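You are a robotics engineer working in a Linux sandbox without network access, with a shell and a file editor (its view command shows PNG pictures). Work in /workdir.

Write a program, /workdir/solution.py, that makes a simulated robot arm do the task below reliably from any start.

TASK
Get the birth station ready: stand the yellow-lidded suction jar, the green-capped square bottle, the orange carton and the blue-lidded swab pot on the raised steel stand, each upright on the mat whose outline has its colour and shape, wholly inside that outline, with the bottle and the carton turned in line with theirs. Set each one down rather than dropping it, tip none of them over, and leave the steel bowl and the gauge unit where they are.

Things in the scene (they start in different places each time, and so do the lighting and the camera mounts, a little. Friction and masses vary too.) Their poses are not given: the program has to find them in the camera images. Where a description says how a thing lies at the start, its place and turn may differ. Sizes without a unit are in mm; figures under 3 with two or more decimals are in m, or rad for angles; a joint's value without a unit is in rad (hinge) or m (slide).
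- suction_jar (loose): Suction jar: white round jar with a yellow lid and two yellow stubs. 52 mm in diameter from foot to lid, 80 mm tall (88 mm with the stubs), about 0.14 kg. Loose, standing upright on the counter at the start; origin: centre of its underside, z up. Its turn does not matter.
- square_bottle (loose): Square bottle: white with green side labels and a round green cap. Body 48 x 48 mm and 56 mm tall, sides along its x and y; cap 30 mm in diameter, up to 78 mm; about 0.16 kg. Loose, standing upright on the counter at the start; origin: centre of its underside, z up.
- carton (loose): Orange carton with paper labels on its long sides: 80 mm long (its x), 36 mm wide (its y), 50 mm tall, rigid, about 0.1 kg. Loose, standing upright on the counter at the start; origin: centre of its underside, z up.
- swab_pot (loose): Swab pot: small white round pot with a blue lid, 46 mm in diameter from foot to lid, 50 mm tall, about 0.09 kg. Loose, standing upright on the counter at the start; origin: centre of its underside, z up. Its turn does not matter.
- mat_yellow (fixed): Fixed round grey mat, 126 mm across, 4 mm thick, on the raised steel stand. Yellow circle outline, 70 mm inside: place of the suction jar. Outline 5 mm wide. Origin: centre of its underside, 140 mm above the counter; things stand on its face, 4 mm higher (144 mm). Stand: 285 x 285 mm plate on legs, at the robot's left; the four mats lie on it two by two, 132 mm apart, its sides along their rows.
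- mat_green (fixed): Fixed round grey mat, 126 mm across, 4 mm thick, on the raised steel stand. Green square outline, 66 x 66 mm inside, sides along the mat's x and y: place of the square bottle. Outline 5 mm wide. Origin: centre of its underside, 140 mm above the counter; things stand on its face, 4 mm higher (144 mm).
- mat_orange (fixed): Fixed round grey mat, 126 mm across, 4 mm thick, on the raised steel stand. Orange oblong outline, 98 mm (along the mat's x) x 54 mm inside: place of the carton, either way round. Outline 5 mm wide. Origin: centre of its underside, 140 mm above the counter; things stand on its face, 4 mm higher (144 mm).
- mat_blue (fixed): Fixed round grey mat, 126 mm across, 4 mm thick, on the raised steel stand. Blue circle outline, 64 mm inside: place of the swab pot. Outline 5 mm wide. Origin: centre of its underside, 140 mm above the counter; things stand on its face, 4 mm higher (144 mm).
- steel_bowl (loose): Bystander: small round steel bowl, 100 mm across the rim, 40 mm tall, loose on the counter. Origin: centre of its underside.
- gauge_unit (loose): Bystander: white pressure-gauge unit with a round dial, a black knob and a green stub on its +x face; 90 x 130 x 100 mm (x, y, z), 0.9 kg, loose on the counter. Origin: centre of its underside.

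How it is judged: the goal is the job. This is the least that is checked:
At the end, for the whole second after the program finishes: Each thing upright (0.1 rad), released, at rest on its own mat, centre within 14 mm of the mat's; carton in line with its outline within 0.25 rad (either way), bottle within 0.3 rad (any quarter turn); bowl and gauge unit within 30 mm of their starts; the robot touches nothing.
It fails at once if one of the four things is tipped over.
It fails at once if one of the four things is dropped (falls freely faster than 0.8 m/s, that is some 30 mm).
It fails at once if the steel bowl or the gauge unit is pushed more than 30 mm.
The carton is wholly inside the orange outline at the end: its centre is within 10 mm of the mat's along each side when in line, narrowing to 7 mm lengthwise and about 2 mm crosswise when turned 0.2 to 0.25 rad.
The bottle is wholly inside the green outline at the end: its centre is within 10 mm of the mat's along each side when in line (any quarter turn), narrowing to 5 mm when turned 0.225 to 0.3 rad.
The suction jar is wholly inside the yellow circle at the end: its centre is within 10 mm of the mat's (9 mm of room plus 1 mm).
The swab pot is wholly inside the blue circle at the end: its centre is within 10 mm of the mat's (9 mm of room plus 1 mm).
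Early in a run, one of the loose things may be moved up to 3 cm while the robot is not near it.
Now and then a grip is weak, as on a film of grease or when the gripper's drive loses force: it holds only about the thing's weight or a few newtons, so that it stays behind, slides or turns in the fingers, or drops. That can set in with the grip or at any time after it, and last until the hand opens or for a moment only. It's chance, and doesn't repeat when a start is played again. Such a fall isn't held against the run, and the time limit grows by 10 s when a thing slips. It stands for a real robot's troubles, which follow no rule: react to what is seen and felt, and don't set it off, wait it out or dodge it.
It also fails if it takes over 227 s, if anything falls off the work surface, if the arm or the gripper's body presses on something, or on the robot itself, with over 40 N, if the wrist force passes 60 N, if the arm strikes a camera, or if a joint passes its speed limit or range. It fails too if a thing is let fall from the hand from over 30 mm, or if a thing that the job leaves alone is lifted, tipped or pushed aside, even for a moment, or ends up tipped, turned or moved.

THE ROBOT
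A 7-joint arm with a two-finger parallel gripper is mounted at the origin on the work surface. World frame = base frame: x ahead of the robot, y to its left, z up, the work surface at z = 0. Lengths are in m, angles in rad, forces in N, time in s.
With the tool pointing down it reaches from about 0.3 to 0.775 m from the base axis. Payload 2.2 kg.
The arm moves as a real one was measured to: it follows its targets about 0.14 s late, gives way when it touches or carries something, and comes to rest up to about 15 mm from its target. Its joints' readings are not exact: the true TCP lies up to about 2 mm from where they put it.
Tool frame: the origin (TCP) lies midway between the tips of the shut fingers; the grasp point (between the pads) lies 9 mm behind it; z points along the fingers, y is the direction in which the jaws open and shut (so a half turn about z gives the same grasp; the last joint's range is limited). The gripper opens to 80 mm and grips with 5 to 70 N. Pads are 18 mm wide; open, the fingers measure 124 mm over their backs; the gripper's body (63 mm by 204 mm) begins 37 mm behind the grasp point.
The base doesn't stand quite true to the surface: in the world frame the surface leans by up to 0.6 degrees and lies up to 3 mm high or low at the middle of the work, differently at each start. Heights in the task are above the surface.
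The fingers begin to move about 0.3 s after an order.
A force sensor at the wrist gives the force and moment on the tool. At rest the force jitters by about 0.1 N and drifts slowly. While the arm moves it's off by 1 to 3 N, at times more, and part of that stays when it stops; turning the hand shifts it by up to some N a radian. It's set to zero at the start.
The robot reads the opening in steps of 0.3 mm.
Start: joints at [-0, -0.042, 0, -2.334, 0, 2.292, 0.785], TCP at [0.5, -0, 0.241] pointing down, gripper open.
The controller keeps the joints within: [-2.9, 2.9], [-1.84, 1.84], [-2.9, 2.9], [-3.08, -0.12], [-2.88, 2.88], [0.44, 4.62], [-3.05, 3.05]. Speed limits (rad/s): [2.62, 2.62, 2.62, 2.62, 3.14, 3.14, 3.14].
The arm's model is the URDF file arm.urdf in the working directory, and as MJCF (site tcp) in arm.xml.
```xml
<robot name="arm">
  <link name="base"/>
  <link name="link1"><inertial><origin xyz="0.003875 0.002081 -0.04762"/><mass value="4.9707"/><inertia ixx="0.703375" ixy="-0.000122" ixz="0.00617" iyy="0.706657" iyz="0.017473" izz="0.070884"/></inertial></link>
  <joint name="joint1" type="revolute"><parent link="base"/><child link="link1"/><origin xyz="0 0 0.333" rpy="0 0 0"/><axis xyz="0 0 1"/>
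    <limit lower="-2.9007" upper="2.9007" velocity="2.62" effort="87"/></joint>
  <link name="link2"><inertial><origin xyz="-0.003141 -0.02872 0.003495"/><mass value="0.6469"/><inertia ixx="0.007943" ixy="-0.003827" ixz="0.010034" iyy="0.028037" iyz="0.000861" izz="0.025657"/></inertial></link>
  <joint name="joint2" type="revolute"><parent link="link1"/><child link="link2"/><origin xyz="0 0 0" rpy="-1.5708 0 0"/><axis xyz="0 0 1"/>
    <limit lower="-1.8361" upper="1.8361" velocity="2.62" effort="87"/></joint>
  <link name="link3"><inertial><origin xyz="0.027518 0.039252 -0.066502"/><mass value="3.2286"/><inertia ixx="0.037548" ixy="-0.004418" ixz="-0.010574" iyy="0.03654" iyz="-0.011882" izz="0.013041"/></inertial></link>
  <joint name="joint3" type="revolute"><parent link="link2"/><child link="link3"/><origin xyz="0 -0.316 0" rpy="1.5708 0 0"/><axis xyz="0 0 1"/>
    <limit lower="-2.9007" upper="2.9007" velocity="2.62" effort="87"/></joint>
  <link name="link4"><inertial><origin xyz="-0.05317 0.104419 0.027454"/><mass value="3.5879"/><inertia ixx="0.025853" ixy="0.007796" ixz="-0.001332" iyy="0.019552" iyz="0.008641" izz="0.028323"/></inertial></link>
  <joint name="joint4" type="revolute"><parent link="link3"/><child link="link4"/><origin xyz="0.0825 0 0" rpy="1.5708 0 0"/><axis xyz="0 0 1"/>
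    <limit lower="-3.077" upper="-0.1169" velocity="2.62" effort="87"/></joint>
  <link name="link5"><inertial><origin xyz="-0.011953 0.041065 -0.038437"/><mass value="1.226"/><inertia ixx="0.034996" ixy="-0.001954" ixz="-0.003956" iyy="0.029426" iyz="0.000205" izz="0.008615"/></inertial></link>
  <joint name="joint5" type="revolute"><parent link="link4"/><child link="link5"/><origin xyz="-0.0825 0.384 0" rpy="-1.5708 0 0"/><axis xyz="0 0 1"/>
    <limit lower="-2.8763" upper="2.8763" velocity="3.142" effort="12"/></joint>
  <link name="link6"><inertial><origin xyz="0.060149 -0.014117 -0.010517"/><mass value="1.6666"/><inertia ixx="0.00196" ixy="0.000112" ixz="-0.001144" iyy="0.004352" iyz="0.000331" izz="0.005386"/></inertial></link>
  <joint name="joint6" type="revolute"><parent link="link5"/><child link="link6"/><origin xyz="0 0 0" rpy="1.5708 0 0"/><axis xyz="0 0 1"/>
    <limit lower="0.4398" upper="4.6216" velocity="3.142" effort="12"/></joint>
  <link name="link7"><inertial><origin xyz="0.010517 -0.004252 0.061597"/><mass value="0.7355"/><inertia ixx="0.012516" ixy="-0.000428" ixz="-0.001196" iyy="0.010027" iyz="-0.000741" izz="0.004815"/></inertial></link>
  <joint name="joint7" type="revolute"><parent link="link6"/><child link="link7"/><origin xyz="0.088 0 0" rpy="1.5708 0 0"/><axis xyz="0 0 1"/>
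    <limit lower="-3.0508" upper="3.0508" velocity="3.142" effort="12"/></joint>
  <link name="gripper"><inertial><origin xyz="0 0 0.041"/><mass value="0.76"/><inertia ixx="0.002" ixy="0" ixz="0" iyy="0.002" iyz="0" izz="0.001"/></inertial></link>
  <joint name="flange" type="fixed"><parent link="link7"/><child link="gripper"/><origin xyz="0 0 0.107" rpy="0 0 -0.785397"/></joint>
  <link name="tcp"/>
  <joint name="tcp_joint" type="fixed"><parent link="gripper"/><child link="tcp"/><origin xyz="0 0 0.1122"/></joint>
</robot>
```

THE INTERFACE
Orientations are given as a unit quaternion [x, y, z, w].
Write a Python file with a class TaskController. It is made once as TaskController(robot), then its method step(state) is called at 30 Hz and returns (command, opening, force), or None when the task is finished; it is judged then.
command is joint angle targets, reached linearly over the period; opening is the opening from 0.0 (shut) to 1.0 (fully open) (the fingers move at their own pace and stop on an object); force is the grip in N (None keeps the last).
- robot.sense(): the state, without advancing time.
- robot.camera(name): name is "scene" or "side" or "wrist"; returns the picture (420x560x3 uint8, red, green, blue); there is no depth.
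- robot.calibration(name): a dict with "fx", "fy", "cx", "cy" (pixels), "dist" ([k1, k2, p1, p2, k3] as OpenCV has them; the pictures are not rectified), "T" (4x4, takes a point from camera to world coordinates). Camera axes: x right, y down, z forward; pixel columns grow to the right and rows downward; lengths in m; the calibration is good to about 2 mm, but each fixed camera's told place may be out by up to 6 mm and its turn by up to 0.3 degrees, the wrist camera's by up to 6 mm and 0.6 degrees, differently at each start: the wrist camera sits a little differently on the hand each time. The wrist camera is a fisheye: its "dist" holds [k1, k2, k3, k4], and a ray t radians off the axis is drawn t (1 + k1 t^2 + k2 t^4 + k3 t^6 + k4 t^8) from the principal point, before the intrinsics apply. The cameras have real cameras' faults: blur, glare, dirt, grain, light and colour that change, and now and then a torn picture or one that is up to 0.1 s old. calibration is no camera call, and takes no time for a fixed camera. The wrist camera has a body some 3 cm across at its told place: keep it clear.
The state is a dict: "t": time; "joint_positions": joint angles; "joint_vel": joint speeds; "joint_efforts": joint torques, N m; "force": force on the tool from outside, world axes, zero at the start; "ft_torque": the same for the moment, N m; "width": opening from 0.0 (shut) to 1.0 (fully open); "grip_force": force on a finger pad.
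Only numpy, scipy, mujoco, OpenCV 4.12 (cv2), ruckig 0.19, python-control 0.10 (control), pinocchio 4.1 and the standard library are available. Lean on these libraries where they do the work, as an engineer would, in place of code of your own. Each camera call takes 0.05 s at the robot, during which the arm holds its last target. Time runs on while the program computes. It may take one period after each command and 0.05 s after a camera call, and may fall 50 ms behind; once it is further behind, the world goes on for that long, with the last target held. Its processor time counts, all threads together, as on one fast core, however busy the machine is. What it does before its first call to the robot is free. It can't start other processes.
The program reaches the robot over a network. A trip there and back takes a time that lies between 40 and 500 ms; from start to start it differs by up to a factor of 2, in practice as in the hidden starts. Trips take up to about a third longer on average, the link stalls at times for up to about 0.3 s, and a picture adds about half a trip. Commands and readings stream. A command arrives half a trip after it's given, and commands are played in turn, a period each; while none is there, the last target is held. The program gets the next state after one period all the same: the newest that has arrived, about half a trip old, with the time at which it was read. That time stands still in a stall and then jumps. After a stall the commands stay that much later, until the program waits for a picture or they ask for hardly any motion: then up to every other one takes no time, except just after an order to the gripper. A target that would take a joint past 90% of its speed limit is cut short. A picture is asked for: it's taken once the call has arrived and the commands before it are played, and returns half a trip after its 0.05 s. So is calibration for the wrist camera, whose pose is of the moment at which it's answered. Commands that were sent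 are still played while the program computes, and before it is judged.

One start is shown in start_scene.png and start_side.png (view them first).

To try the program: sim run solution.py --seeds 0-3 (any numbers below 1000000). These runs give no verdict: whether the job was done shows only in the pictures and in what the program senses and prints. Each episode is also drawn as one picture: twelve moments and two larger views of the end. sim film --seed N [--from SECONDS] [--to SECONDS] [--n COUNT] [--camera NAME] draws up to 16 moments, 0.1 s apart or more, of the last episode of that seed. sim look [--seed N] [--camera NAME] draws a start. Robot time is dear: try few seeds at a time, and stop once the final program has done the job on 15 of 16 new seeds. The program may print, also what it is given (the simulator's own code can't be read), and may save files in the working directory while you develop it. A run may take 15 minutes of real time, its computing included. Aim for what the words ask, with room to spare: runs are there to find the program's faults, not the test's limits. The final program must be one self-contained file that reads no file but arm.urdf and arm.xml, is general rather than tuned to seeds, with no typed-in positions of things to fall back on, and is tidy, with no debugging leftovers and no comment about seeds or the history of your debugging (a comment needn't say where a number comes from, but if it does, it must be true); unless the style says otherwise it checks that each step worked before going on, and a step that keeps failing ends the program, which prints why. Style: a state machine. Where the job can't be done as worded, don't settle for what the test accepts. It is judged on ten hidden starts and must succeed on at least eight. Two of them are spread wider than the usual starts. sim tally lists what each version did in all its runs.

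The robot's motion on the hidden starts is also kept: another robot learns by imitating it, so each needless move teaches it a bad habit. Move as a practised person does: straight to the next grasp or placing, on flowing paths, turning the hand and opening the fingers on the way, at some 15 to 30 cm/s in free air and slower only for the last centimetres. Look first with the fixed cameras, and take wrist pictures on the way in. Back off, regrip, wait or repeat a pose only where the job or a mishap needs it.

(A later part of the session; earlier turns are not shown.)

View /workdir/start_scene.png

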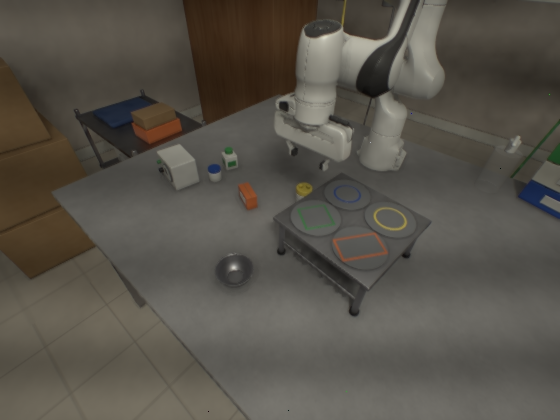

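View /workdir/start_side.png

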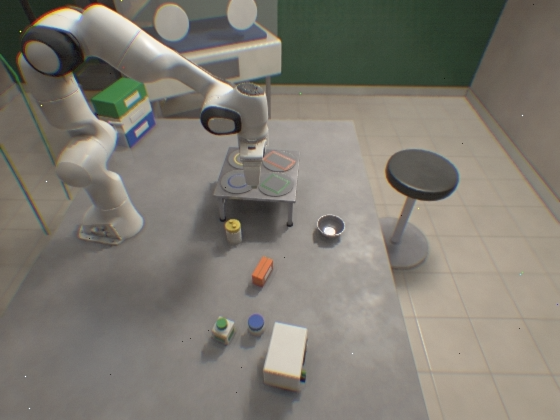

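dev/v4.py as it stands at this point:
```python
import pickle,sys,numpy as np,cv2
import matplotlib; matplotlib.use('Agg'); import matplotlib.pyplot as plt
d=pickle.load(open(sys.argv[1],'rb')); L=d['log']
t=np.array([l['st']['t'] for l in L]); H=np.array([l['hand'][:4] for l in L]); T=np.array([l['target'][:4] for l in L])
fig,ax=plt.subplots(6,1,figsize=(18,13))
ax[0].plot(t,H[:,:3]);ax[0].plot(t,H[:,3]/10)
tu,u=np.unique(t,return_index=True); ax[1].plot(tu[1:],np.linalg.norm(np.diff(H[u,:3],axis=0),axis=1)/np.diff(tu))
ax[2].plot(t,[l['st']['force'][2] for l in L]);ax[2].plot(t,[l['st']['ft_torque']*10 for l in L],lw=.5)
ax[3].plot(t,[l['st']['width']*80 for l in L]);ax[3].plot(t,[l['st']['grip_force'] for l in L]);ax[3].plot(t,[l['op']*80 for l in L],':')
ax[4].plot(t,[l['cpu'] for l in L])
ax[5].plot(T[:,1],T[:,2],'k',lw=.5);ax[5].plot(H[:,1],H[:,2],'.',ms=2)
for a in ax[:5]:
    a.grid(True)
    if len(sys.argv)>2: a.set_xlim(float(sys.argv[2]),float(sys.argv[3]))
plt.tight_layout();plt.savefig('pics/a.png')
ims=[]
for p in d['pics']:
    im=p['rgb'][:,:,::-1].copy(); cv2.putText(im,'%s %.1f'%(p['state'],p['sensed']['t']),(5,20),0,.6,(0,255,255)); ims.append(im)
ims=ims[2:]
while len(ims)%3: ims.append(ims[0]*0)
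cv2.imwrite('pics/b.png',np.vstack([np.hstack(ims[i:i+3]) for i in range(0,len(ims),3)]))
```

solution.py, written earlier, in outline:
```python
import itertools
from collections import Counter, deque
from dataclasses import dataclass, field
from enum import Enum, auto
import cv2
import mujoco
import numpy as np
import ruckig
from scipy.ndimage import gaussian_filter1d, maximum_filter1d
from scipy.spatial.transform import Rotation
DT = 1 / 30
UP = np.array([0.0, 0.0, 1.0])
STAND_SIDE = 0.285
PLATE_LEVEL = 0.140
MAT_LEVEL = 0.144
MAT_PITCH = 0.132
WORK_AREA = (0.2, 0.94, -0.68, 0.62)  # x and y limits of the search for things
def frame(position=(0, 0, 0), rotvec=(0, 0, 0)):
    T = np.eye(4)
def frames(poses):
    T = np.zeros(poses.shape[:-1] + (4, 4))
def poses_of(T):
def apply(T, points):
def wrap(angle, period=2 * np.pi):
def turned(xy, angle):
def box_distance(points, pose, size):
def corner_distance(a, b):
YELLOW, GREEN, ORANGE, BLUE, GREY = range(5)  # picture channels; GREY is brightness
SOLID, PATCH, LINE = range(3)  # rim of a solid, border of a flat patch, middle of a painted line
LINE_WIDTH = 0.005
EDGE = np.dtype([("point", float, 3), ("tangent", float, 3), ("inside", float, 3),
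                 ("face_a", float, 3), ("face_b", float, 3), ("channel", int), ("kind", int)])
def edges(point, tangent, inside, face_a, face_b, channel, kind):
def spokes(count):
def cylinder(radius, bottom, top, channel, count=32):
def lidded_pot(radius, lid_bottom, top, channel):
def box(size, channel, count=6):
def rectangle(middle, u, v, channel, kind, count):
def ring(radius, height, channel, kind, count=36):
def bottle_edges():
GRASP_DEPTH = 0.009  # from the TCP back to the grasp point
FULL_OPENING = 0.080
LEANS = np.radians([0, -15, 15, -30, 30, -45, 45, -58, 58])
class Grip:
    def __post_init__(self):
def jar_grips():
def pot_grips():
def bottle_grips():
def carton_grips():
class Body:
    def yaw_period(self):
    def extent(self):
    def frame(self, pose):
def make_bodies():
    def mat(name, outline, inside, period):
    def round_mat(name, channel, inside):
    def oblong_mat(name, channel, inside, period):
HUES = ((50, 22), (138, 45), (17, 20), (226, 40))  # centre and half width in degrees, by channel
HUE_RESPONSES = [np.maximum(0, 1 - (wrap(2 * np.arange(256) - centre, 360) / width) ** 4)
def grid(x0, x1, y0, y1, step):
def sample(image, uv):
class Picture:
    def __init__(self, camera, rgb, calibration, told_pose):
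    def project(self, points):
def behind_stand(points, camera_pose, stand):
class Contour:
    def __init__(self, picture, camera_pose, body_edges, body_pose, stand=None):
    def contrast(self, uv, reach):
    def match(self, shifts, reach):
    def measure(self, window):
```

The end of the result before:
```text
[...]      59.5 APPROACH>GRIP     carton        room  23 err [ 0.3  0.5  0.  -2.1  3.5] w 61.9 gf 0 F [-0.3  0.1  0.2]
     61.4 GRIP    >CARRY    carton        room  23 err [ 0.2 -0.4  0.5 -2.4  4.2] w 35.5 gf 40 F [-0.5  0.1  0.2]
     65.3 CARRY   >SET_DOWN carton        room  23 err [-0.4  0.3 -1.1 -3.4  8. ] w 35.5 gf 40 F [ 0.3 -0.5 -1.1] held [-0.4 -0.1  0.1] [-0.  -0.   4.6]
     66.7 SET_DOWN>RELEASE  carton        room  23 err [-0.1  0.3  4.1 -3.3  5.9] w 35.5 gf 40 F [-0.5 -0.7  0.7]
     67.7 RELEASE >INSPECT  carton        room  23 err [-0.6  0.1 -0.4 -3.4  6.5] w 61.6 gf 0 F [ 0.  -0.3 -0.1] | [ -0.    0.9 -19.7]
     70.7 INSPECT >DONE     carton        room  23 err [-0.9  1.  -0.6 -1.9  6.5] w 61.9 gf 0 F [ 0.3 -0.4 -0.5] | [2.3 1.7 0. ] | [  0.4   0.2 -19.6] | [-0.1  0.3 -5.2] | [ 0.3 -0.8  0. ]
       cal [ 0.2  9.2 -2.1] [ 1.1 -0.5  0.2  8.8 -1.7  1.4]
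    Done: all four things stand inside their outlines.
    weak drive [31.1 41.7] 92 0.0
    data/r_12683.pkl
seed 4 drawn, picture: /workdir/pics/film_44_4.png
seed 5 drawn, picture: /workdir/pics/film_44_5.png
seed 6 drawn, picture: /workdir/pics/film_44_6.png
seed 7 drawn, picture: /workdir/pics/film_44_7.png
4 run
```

```bash
cd /workdir; python dev/v4.py data/r_12683.pkl 29 50; python - <<'E'
import pickle
L=pickle.load(open('data/r_12683.pkl','rb'))['log']
for l in L:
    t=l['st']['t']
    if 30.7<t<32.6 or 39.9<t<41.7: print('%.2f w %.1f gf %.1f z %.1f tz %.1f Fz %.1f'%(t,l['st']['width']*80,l['st']['grip_force'],l['hand'][2]*1e3,l['target'][2]*1e3,l['st']['force'][2]))
E
```

View /workdir/pics/b.png

```text
30.72 w 68.8 gf 0.0 z 54.7 tz 54.0 Fz 0.3
30.75 w 65.6 gf 0.0 z 54.7 tz 54.0 Fz 0.3
30.78 w 62.5 gf 0.0 z 54.7 tz 54.0 Fz 0.2
30.82 w 58.4 gf 0.0 z 54.7 tz 54.0 Fz 0.2
30.86 w 55.0 gf 0.0 z 54.7 tz 54.0 Fz 0.2
30.89 w 51.8 gf 0.4 z 54.7 tz 54.0 Fz 0.3
30.90 w 51.2 gf 39.9 z 54.7 tz 54.0 Fz 0.5
30.90 w 51.2 gf 39.9 z 54.7 tz 54.0 Fz 0.5
30.92 w 51.2 gf 40.0 z 54.7 tz 54.0 Fz 0.2
30.95 w 51.2 gf 40.0 z 54.7 tz 54.1 Fz 0.1
30.98 w 51.2 gf 40.0 z 54.7 tz 54.2 Fz 0.3
31.05 w 51.2 gf 40.0 z 54.7 tz 54.4 Fz 0.3
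31.08 w 51.2 gf 40.0 z 54.7 tz 54.9 Fz 0.2
31.14 w 51.5 gf 6.2 z 54.7 tz 55.5 Fz 0.2
31.18 w 51.5 gf 4.6 z 54.7 tz 56.4 Fz 0.2
31.21 w 51.5 gf 4.2 z 54.7 tz 57.6 Fz 0.1
31.24 w 51.5 gf 4.2 z 54.7 tz 59.1 Fz 0.1
31.27 w 51.5 gf 4.1 z 54.7 tz 60.9 Fz 0.2
31.31 w 51.5 gf 4.1 z 54.7 tz 63.3 Fz 0.2
31.34 w 51.5 gf 4.1 z 54.7 tz 66.2 Fz 0.1
31.38 w 51.5 gf 4.1 z 54.7 tz 69.8 Fz 0.2
31.41 w 51.5 gf 4.1 z 54.7 tz 74.3 Fz 0.2
31.45 w 51.5 gf 4.1 z 54.7 tz 79.5 Fz -0.1
31.48 w 51.5 gf 4.1 z 54.7 tz 85.6 Fz -0.1
31.52 w 51.5 gf 4.1 z 54.7 tz 92.4 Fz -0.2
31.55 w 51.5 gf 4.1 z 54.8 tz 99.8 Fz -0.4
31.58 w 51.5 gf 4.1 z 54.9 tz 107.8 Fz -0.9
31.62 w 51.5 gf 4.1 z 55.3 tz 116.5 Fz -0.6
31.66 w 51.5 gf 4.1 z 56.3 tz 125.6 Fz -0.7
31.69 w 51.5 gf 4.1 z 57.6 tz 134.5 Fz -0.7
31.73 w 51.5 gf 4.1 z 59.2 tz 143.4 Fz -1.0
31.75 w 51.5 gf 4.1 z 60.6 tz 152.0 Fz -1.2
31.75 w 51.5 gf 4.1 z 60.6 tz 160.4 Fz -1.2
31.77 w 51.5 gf 4.1 z 61.6 tz 168.4 Fz -0.9
31.80 w 51.5 gf 4.1 z 64.0 tz 176.2 Fz -1.2
31.83 w 51.5 gf 4.1 z 66.9 tz 183.6 Fz -2.0
31.93 w 51.2 gf 4.1 z 78.5 tz 190.6 Fz -1.1
31.96 w 46.2 gf 0.0 z 84.1 tz 197.2 Fz -2.0
31.99 w 39.6 gf 0.0 z 90.5 tz 203.3 Fz -2.0
32.02 w 33.0 gf 0.0 z 97.6 tz 208.8 Fz -1.5
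32.06 w 26.4 gf 0.0 z 105.4 tz 213.7 Fz -0.8
32.07 w 24.5 gf 0.0 z 107.5 tz 217.9 Fz -0.6
32.10 w 17.9 gf 0.0 z 116.0 tz 221.6 Fz 0.1
32.13 w 11.3 gf 0.0 z 125.0 tz 224.6 Fz -1.0
32.17 w 5.7 gf 0.0 z 134.1 tz 227.0 Fz -1.3
32.21 w 2.5 gf 0.0 z 145.4 tz 228.9 Fz -0.2
32.24 w 1.3 gf 0.0 z 154.1 tz 230.3 Fz -1.1
32.27 w 0.6 gf 0.0 z 162.6 tz 231.3 Fz -1.4
32.32 w 0.3 gf 0.0 z 172.7 tz 232.0 Fz -0.8
32.35 w 0.3 gf 0.0 z 180.5 tz 232.5 Fz 0.8
32.38 w 0.3 gf 0.0 z 187.9 tz 232.7 Fz 1.7
32.42 w 0.3 gf 0.0 z 194.8 tz 232.8 Fz 0.6
32.45 w 0.3 gf 0.0 z 201.4 tz 232.8 Fz 0.9
32.48 w 0.3 gf 0.0 z 207.4 tz 232.8 Fz 1.4
32.52 w 0.3 gf 0.0 z 212.8 tz 232.8 Fz -0.2
32.55 w 0.3 gf 0.0 z 217.6 tz 232.8 Fz -1.0
32.58 w 0.3 gf 0.0 z 221.8 tz 232.8 Fz -0.4
39.93 w 51.2 gf 40.0 z 54.6 tz 54.0 Fz 0.4
39.97 w 51.2 gf 40.0 z 54.6 tz 54.0 Fz 0.4
40.00 w 51.2 gf 40.0 z 54.6 tz 54.0 Fz 0.2
40.02 w 51.2 gf 40.0 z 54.6 tz 54.1 Fz 0.4
40.06 w 51.2 gf 40.0 z 54.6 tz 54.2 Fz 0.3
40.09 w 51.2 gf 30.0 z 54.6 tz 54.4 Fz 0.4
40.14 w 51.5 gf 6.0 z 54.6 tz 54.9 Fz 0.1
40.17 w 51.5 gf 4.3 z 54.6 tz 55.5 Fz 0.3
40.21 w 51.5 gf 3.9 z 54.6 tz 56.4 Fz 0.2
40.24 w 51.5 gf 3.9 z 54.6 tz 57.6 Fz 0.1
40.27 w 51.5 gf 3.8 z 54.6 tz 59.1 Fz 0.1
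40.31 w 51.5 gf 3.8 z 54.6 tz 60.9 Fz 0.2
40.33 w 51.5 gf 3.8 z 54.6 tz 63.3 Fz 0.2
40.37 w 51.5 gf 3.8 z 54.6 tz 66.2 Fz 0.3
40.40 w 51.5 gf 3.8 z 54.6 tz 69.8 Fz 0.3
40.43 w 51.5 gf 3.8 z 54.6 tz 74.3 Fz 0.1
40.48 w 51.5 gf 3.8 z 54.6 tz 79.5 Fz 0.0
40.51 w 51.5 gf 3.8 z 54.7 tz 85.6 Fz -0.1
40.53 w 51.5 gf 3.8 z 54.7 tz 92.4 Fz -0.1
40.54 w 51.5 gf 3.8 z 54.7 tz 99.8 Fz -0.3
40.58 w 51.5 gf 3.8 z 54.7 tz 107.8 Fz -0.2
40.61 w 51.5 gf 3.8 z 54.8 tz 116.5 Fz -0.8
40.64 w 51.5 gf 3.8 z 55.2 tz 125.6 Fz -0.6
40.64 w 51.5 gf 3.8 z 55.2 tz 134.6 Fz -0.6
40.67 w 51.5 gf 3.8 z 55.6 tz 143.4 Fz -1.1
40.70 w 51.5 gf 3.8 z 56.6 tz 152.0 Fz -0.7
40.73 w 51.5 gf 3.8 z 58.0 tz 160.4 Fz -1.1
40.82 w 51.5 gf 3.8 z 63.1 tz 168.4 Fz -1.1
40.85 w 51.5 gf 3.8 z 65.8 tz 176.2 Fz -1.6
40.88 w 51.5 gf 3.8 z 68.1 tz 183.6 Fz -2.0
40.91 w 51.5 gf 3.8 z 71.5 tz 190.6 Fz -2.7
40.94 w 51.5 gf 3.8 z 75.5 tz 197.2 Fz -2.2
40.98 w 50.9 gf 3.7 z 80.1 tz 203.4 Fz -2.2
41.01 w 44.6 gf 0.0 z 85.5 tz 209.1 Fz -1.6
41.04 w 38.0 gf 0.0 z 91.6 tz 214.4 Fz -1.0
41.08 w 29.5 gf 0.0 z 100.2 tz 219.2 Fz -1.2
41.12 w 22.9 gf 0.0 z 107.9 tz 223.3 Fz -0.9
41.15 w 16.3 gf 0.0 z 116.2 tz 226.9 Fz -0.3
41.20 w 6.9 gf 0.0 z 129.5 tz 230.0 Fz 0.6
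41.23 w 3.5 gf 0.0 z 138.4 tz 232.4 Fz 2.0
41.27 w 1.6 gf 0.0 z 147.3 tz 234.4 Fz 1.9
41.31 w 0.6 gf 0.0 z 158.0 tz 236.0 Fz 1.4
41.34 w 0.3 gf 0.0 z 166.3 tz 237.1 Fz 0.3
41.38 w 0.3 gf 0.0 z 174.4 tz 238.0 Fz 0.8
41.40 w 0.3 gf 0.0 z 180.2 tz 238.5 Fz -0.5
41.43 w 0.3 gf 0.0 z 187.6 tz 238.9 Fz 0.6
41.47 w 0.3 gf 0.0 z 194.6 tz 239.0 Fz -0.7
41.49 w 0.3 gf 0.0 z 199.6 tz 239.1 Fz 0.1
41.52 w 0.3 gf 0.0 z 204.3 tz 239.2 Fz -0.9
41.55 w 0.3 gf 0.0 z 210.2 tz 239.2 Fz 1.0
41.58 w 0.3 gf 0.0 z 215.5 tz 239.2 Fz 0.2
41.64 w 0.3 gf 0.0 z 223.6 tz 239.2 Fz -0.3
41.67 w 0.3 gf 0.0 z 227.5 tz 239.2 Fz 1.1
```

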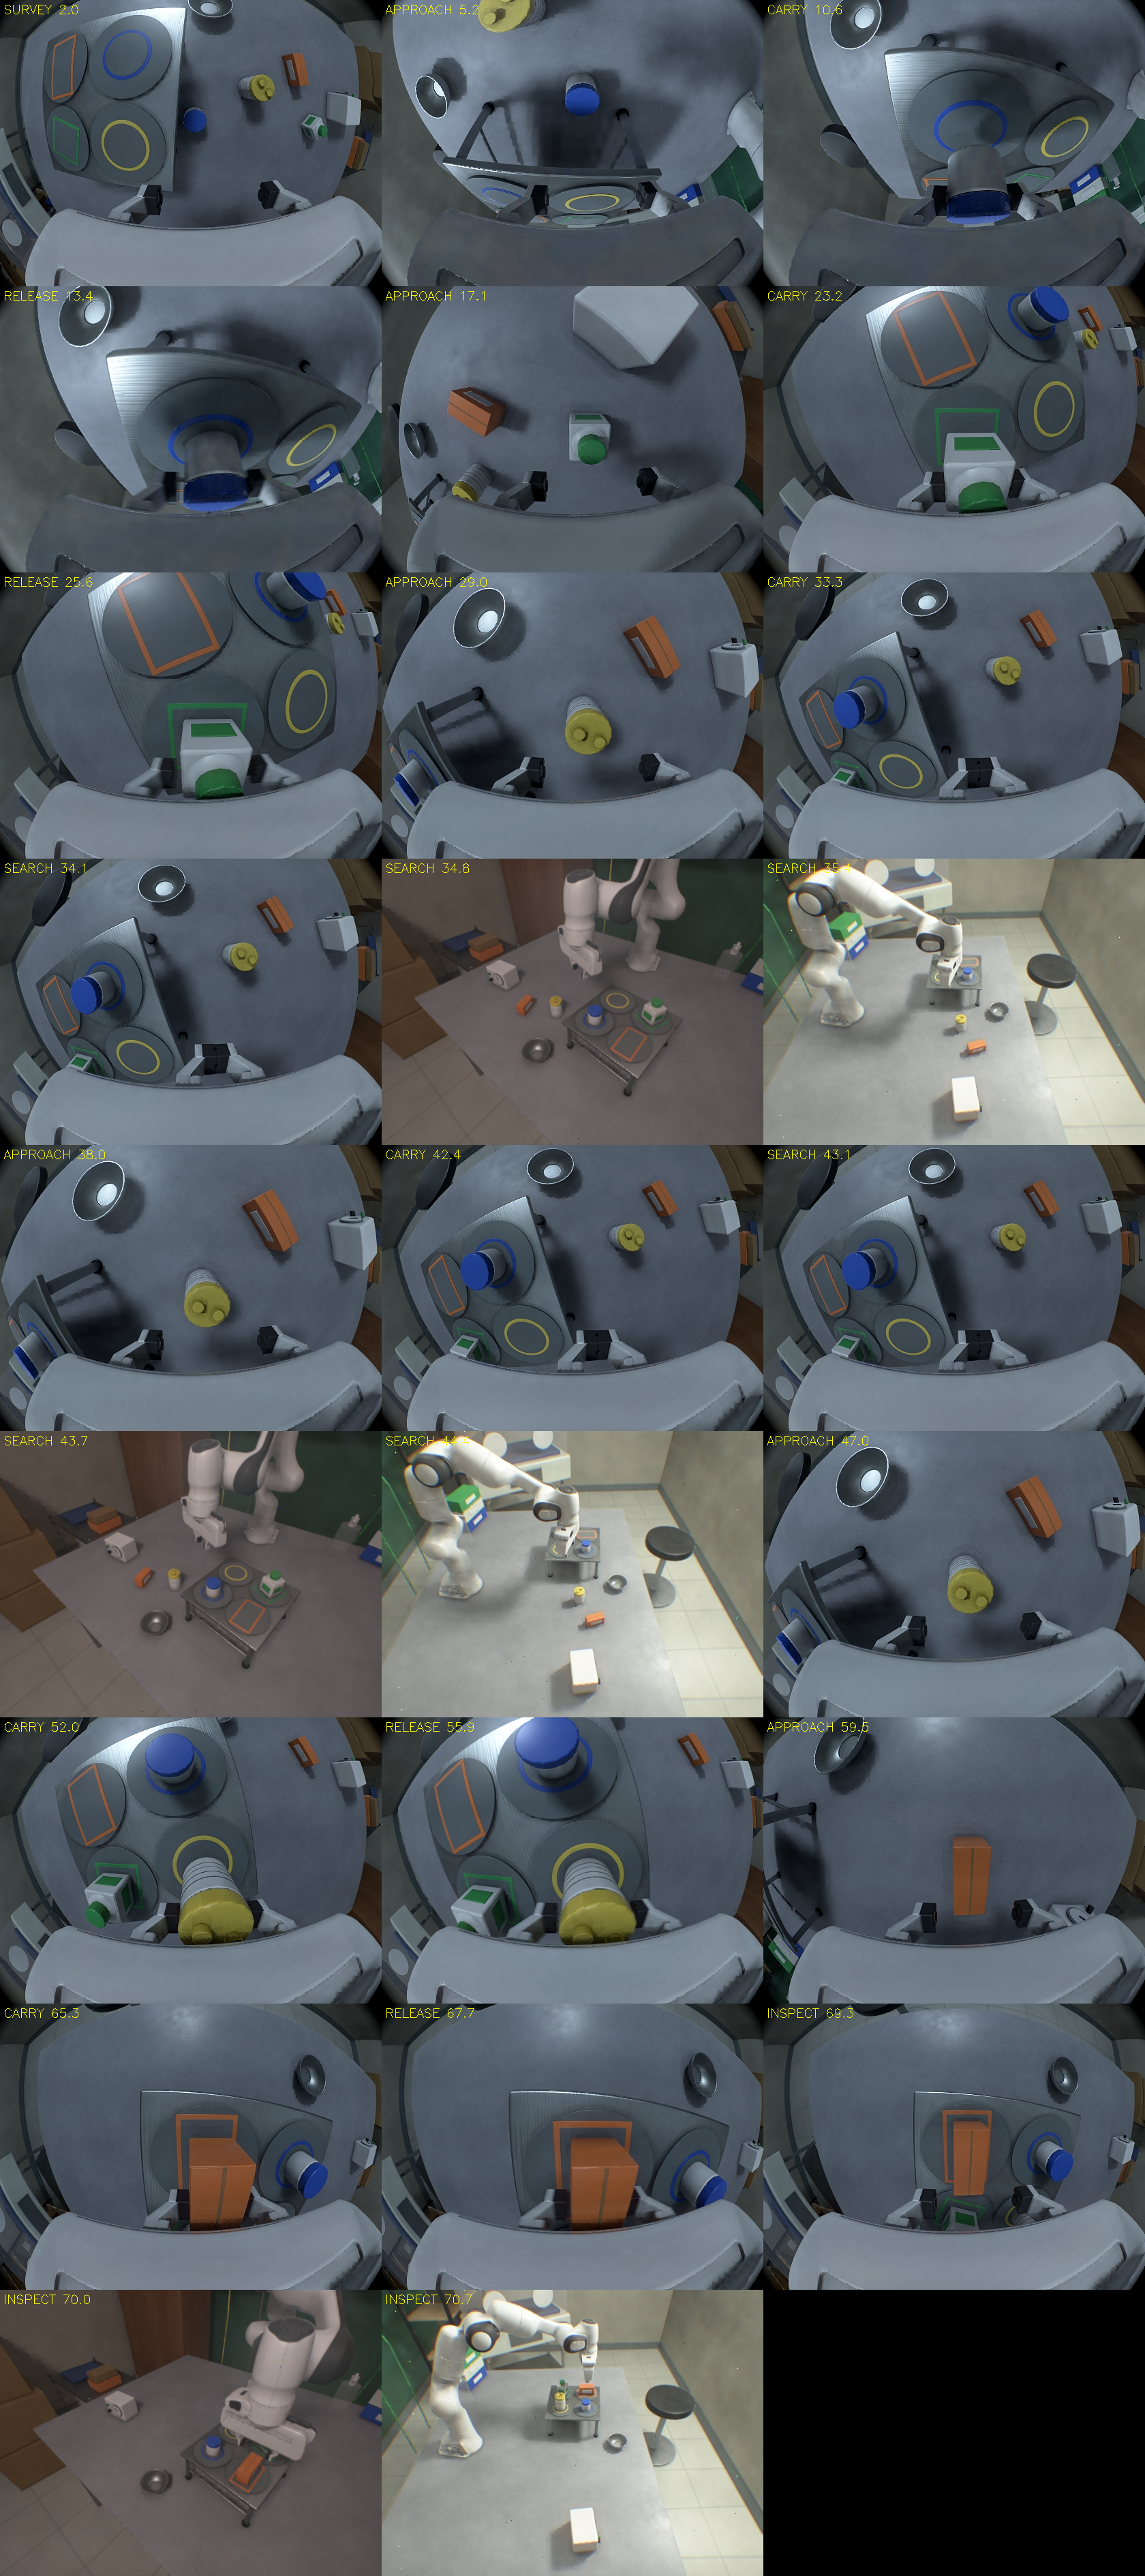

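```bash
cd /workdir; export OMP_NUM_THREADS=1; cat > dev/t7.py <<'E'
import pickle,glob,sys,time
sys.path.insert(0,'.')
from solution import *
np.set_printoptions(precision=1,suppress=True,linewidth=170)
things,gauge,bowl=make_bodies(); S=Survey(things+[gauge,bowl]+[t.mat for t in things]); ims=[];rows=[]
for f in sys.argv[1:]:
    d=pickle.load(open(f,'rb'))
    for r in d['pics']:
        if r['state']!='CARRY' or r['sensed']['width']<.1: continue
        th=[t for t in things if t.name==r['thing']][0]; S.x=r['x']; p=Picture('wrist',r['rgb'],r['cal'],r['T'])
        cam=np.linalg.inv(r['hand'])@S.camera_pose(p); h0=r['held']; out=[]
        for sw in(.001,.1):
            h,sh=fit_held(p,cam,th,h0,sw); out.append('%s %s %.2f'%((h-h0)[:3,3]*1e3,Rotation.from_matrix((h@np.linalg.inv(h0))[:3,:3]).as_rotvec()*1e3,sh))
            if sw<.01:hl=h
        rows.append('%s %s'%(th.name,out))
        im=cv2.resize(r['rgb'][170:350,230:410,::-1],None,fx=2.5,fy=2.5,interpolation=cv2.INTER_CUBIC); im=cv2.convertScaleAbs(im,alpha=120/im.mean())
        c=Contour(p,cam,th.edges,h0); m,tr=c.measure(6)
        for uv,n,mm,t in zip(c.uv,c.normal,m,tr):
            P=lambda u:tuple(((u-(230,170)+.5)*2.5).astype(int).tolist())
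            cv2.circle(im,P(uv),2,(255,0,255),-1)
            if t>.3: cv2.line(im,P(uv),P(uv+n*mm),(0,255,255),2)
        ims.append((th.name,im))
print('\n'.join(sorted(rows)))
ims=[i for n,i in sorted(ims,key=lambda a:a[0])][:16]
while len(ims)%4: ims.append(ims[0]*0)
cv2.imwrite('pics/a.png',np.vstack([np.hstack(ims[i:i+4]) for i in range(0,len(ims),4)]))
E
python dev/t7.py data/r_126*.pkl
```

View /workdir/pics/a.png

```text
carton ['[-0.2 -0.   0.8] [-0. -0.  5.] 0.96', '[ 0.  -0.1  0.7] [ -0.  -12.3   5.7] 0.96']
carton ['[-0.2 -0.6 -1. ] [-0.  -0.  12.5] 1.00', '[ 0.1 -0.7 -1.2] [ -0.2 -22.3  14.3] 1.00']
carton ['[-0.4 -0.2 -0.8] [-0.  -0.  15.8] 0.96', '[-0.3 -0.3 -0.9] [-0.  -6.4 15.3] 0.96']
carton ['[-0.6 -1.  -0.6] [-0.  -0.  26.1] 1.00', '[-0.3 -0.9 -0.6] [ -0.2 -14.7  26.7] 1.00']
square bottle ['[ 0.   0.2 -0.7] [0.  0.  7.1] 1.00', '[-0.3  0.3  0.4] [ 0.  18.1  3.4] 1.00']
square bottle ['[ 1.5  0.6 -0.5] [  5.9   0.  -10.3] 1.00', '[-0.6  0.7 -0.5] [ 12.4  47.4 -22.7] 1.00']
square bottle ['[-0.3  0.1 -0.9] [-0.  0. -6.] 0.92', '[-0.5  0.1 -0.5] [-0.   9.5 -5.4] 0.92']
square bottle ['[-0.9  0.3 -2.2] [0. 0. 6.] 0.85', '[-0.9  0.3 -1.9] [0.  4.4 4.1] 0.85']
suction jar ['[ 0.   0.1 -0.4] [0. 0. 0.] 1.00', '[-0.1  0.1 -0.4] [0.  1.4 0. ] 1.00']
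suction jar ['[ 0.   0.3 -1.2] [0. 0. 0.] 1.00', '[ 0.   0.3 -1.2] [0.  0.3 0. ] 1.00']
suction jar ['[ 0.2 -0.3 -2. ] [0. 0. 0.] 0.81', '[-0.4 -0.3 -1.7] [ 0. 11.  0.] 0.81']
suction jar ['[-0.7  0.3 -1.9] [ 0. -0.  0.] 0.96', '[-0.7  0.3 -1.9] [ 0.  -0.1  0. ] 0.96']
swab pot ['[ 0.3  0.2 -1. ] [0. 0. 0.] 1.00', '[-0.3  0.2 -0.9] [ 0.  12.1  0. ] 1.00']
swab pot ['[ 0.8  0.1 -0.8] [0. 0. 0.] 0.81', '[ 0.5  0.1 -0.7] [0.  7.6 0. ] 0.81']
swab pot ['[ 1.2 -0.2 -0.5] [0. 0. 0.] 0.88', '[ 0.8 -0.2 -0.4] [ 0.  10.7  0. ] 0.92']
swab pot ['[4.2 0.4 0.7] [0.  0.1 0. ] 0.88', '[-0.7 -0.1 -2.9] [ 0.  69.8  0. ] 0.96']
```

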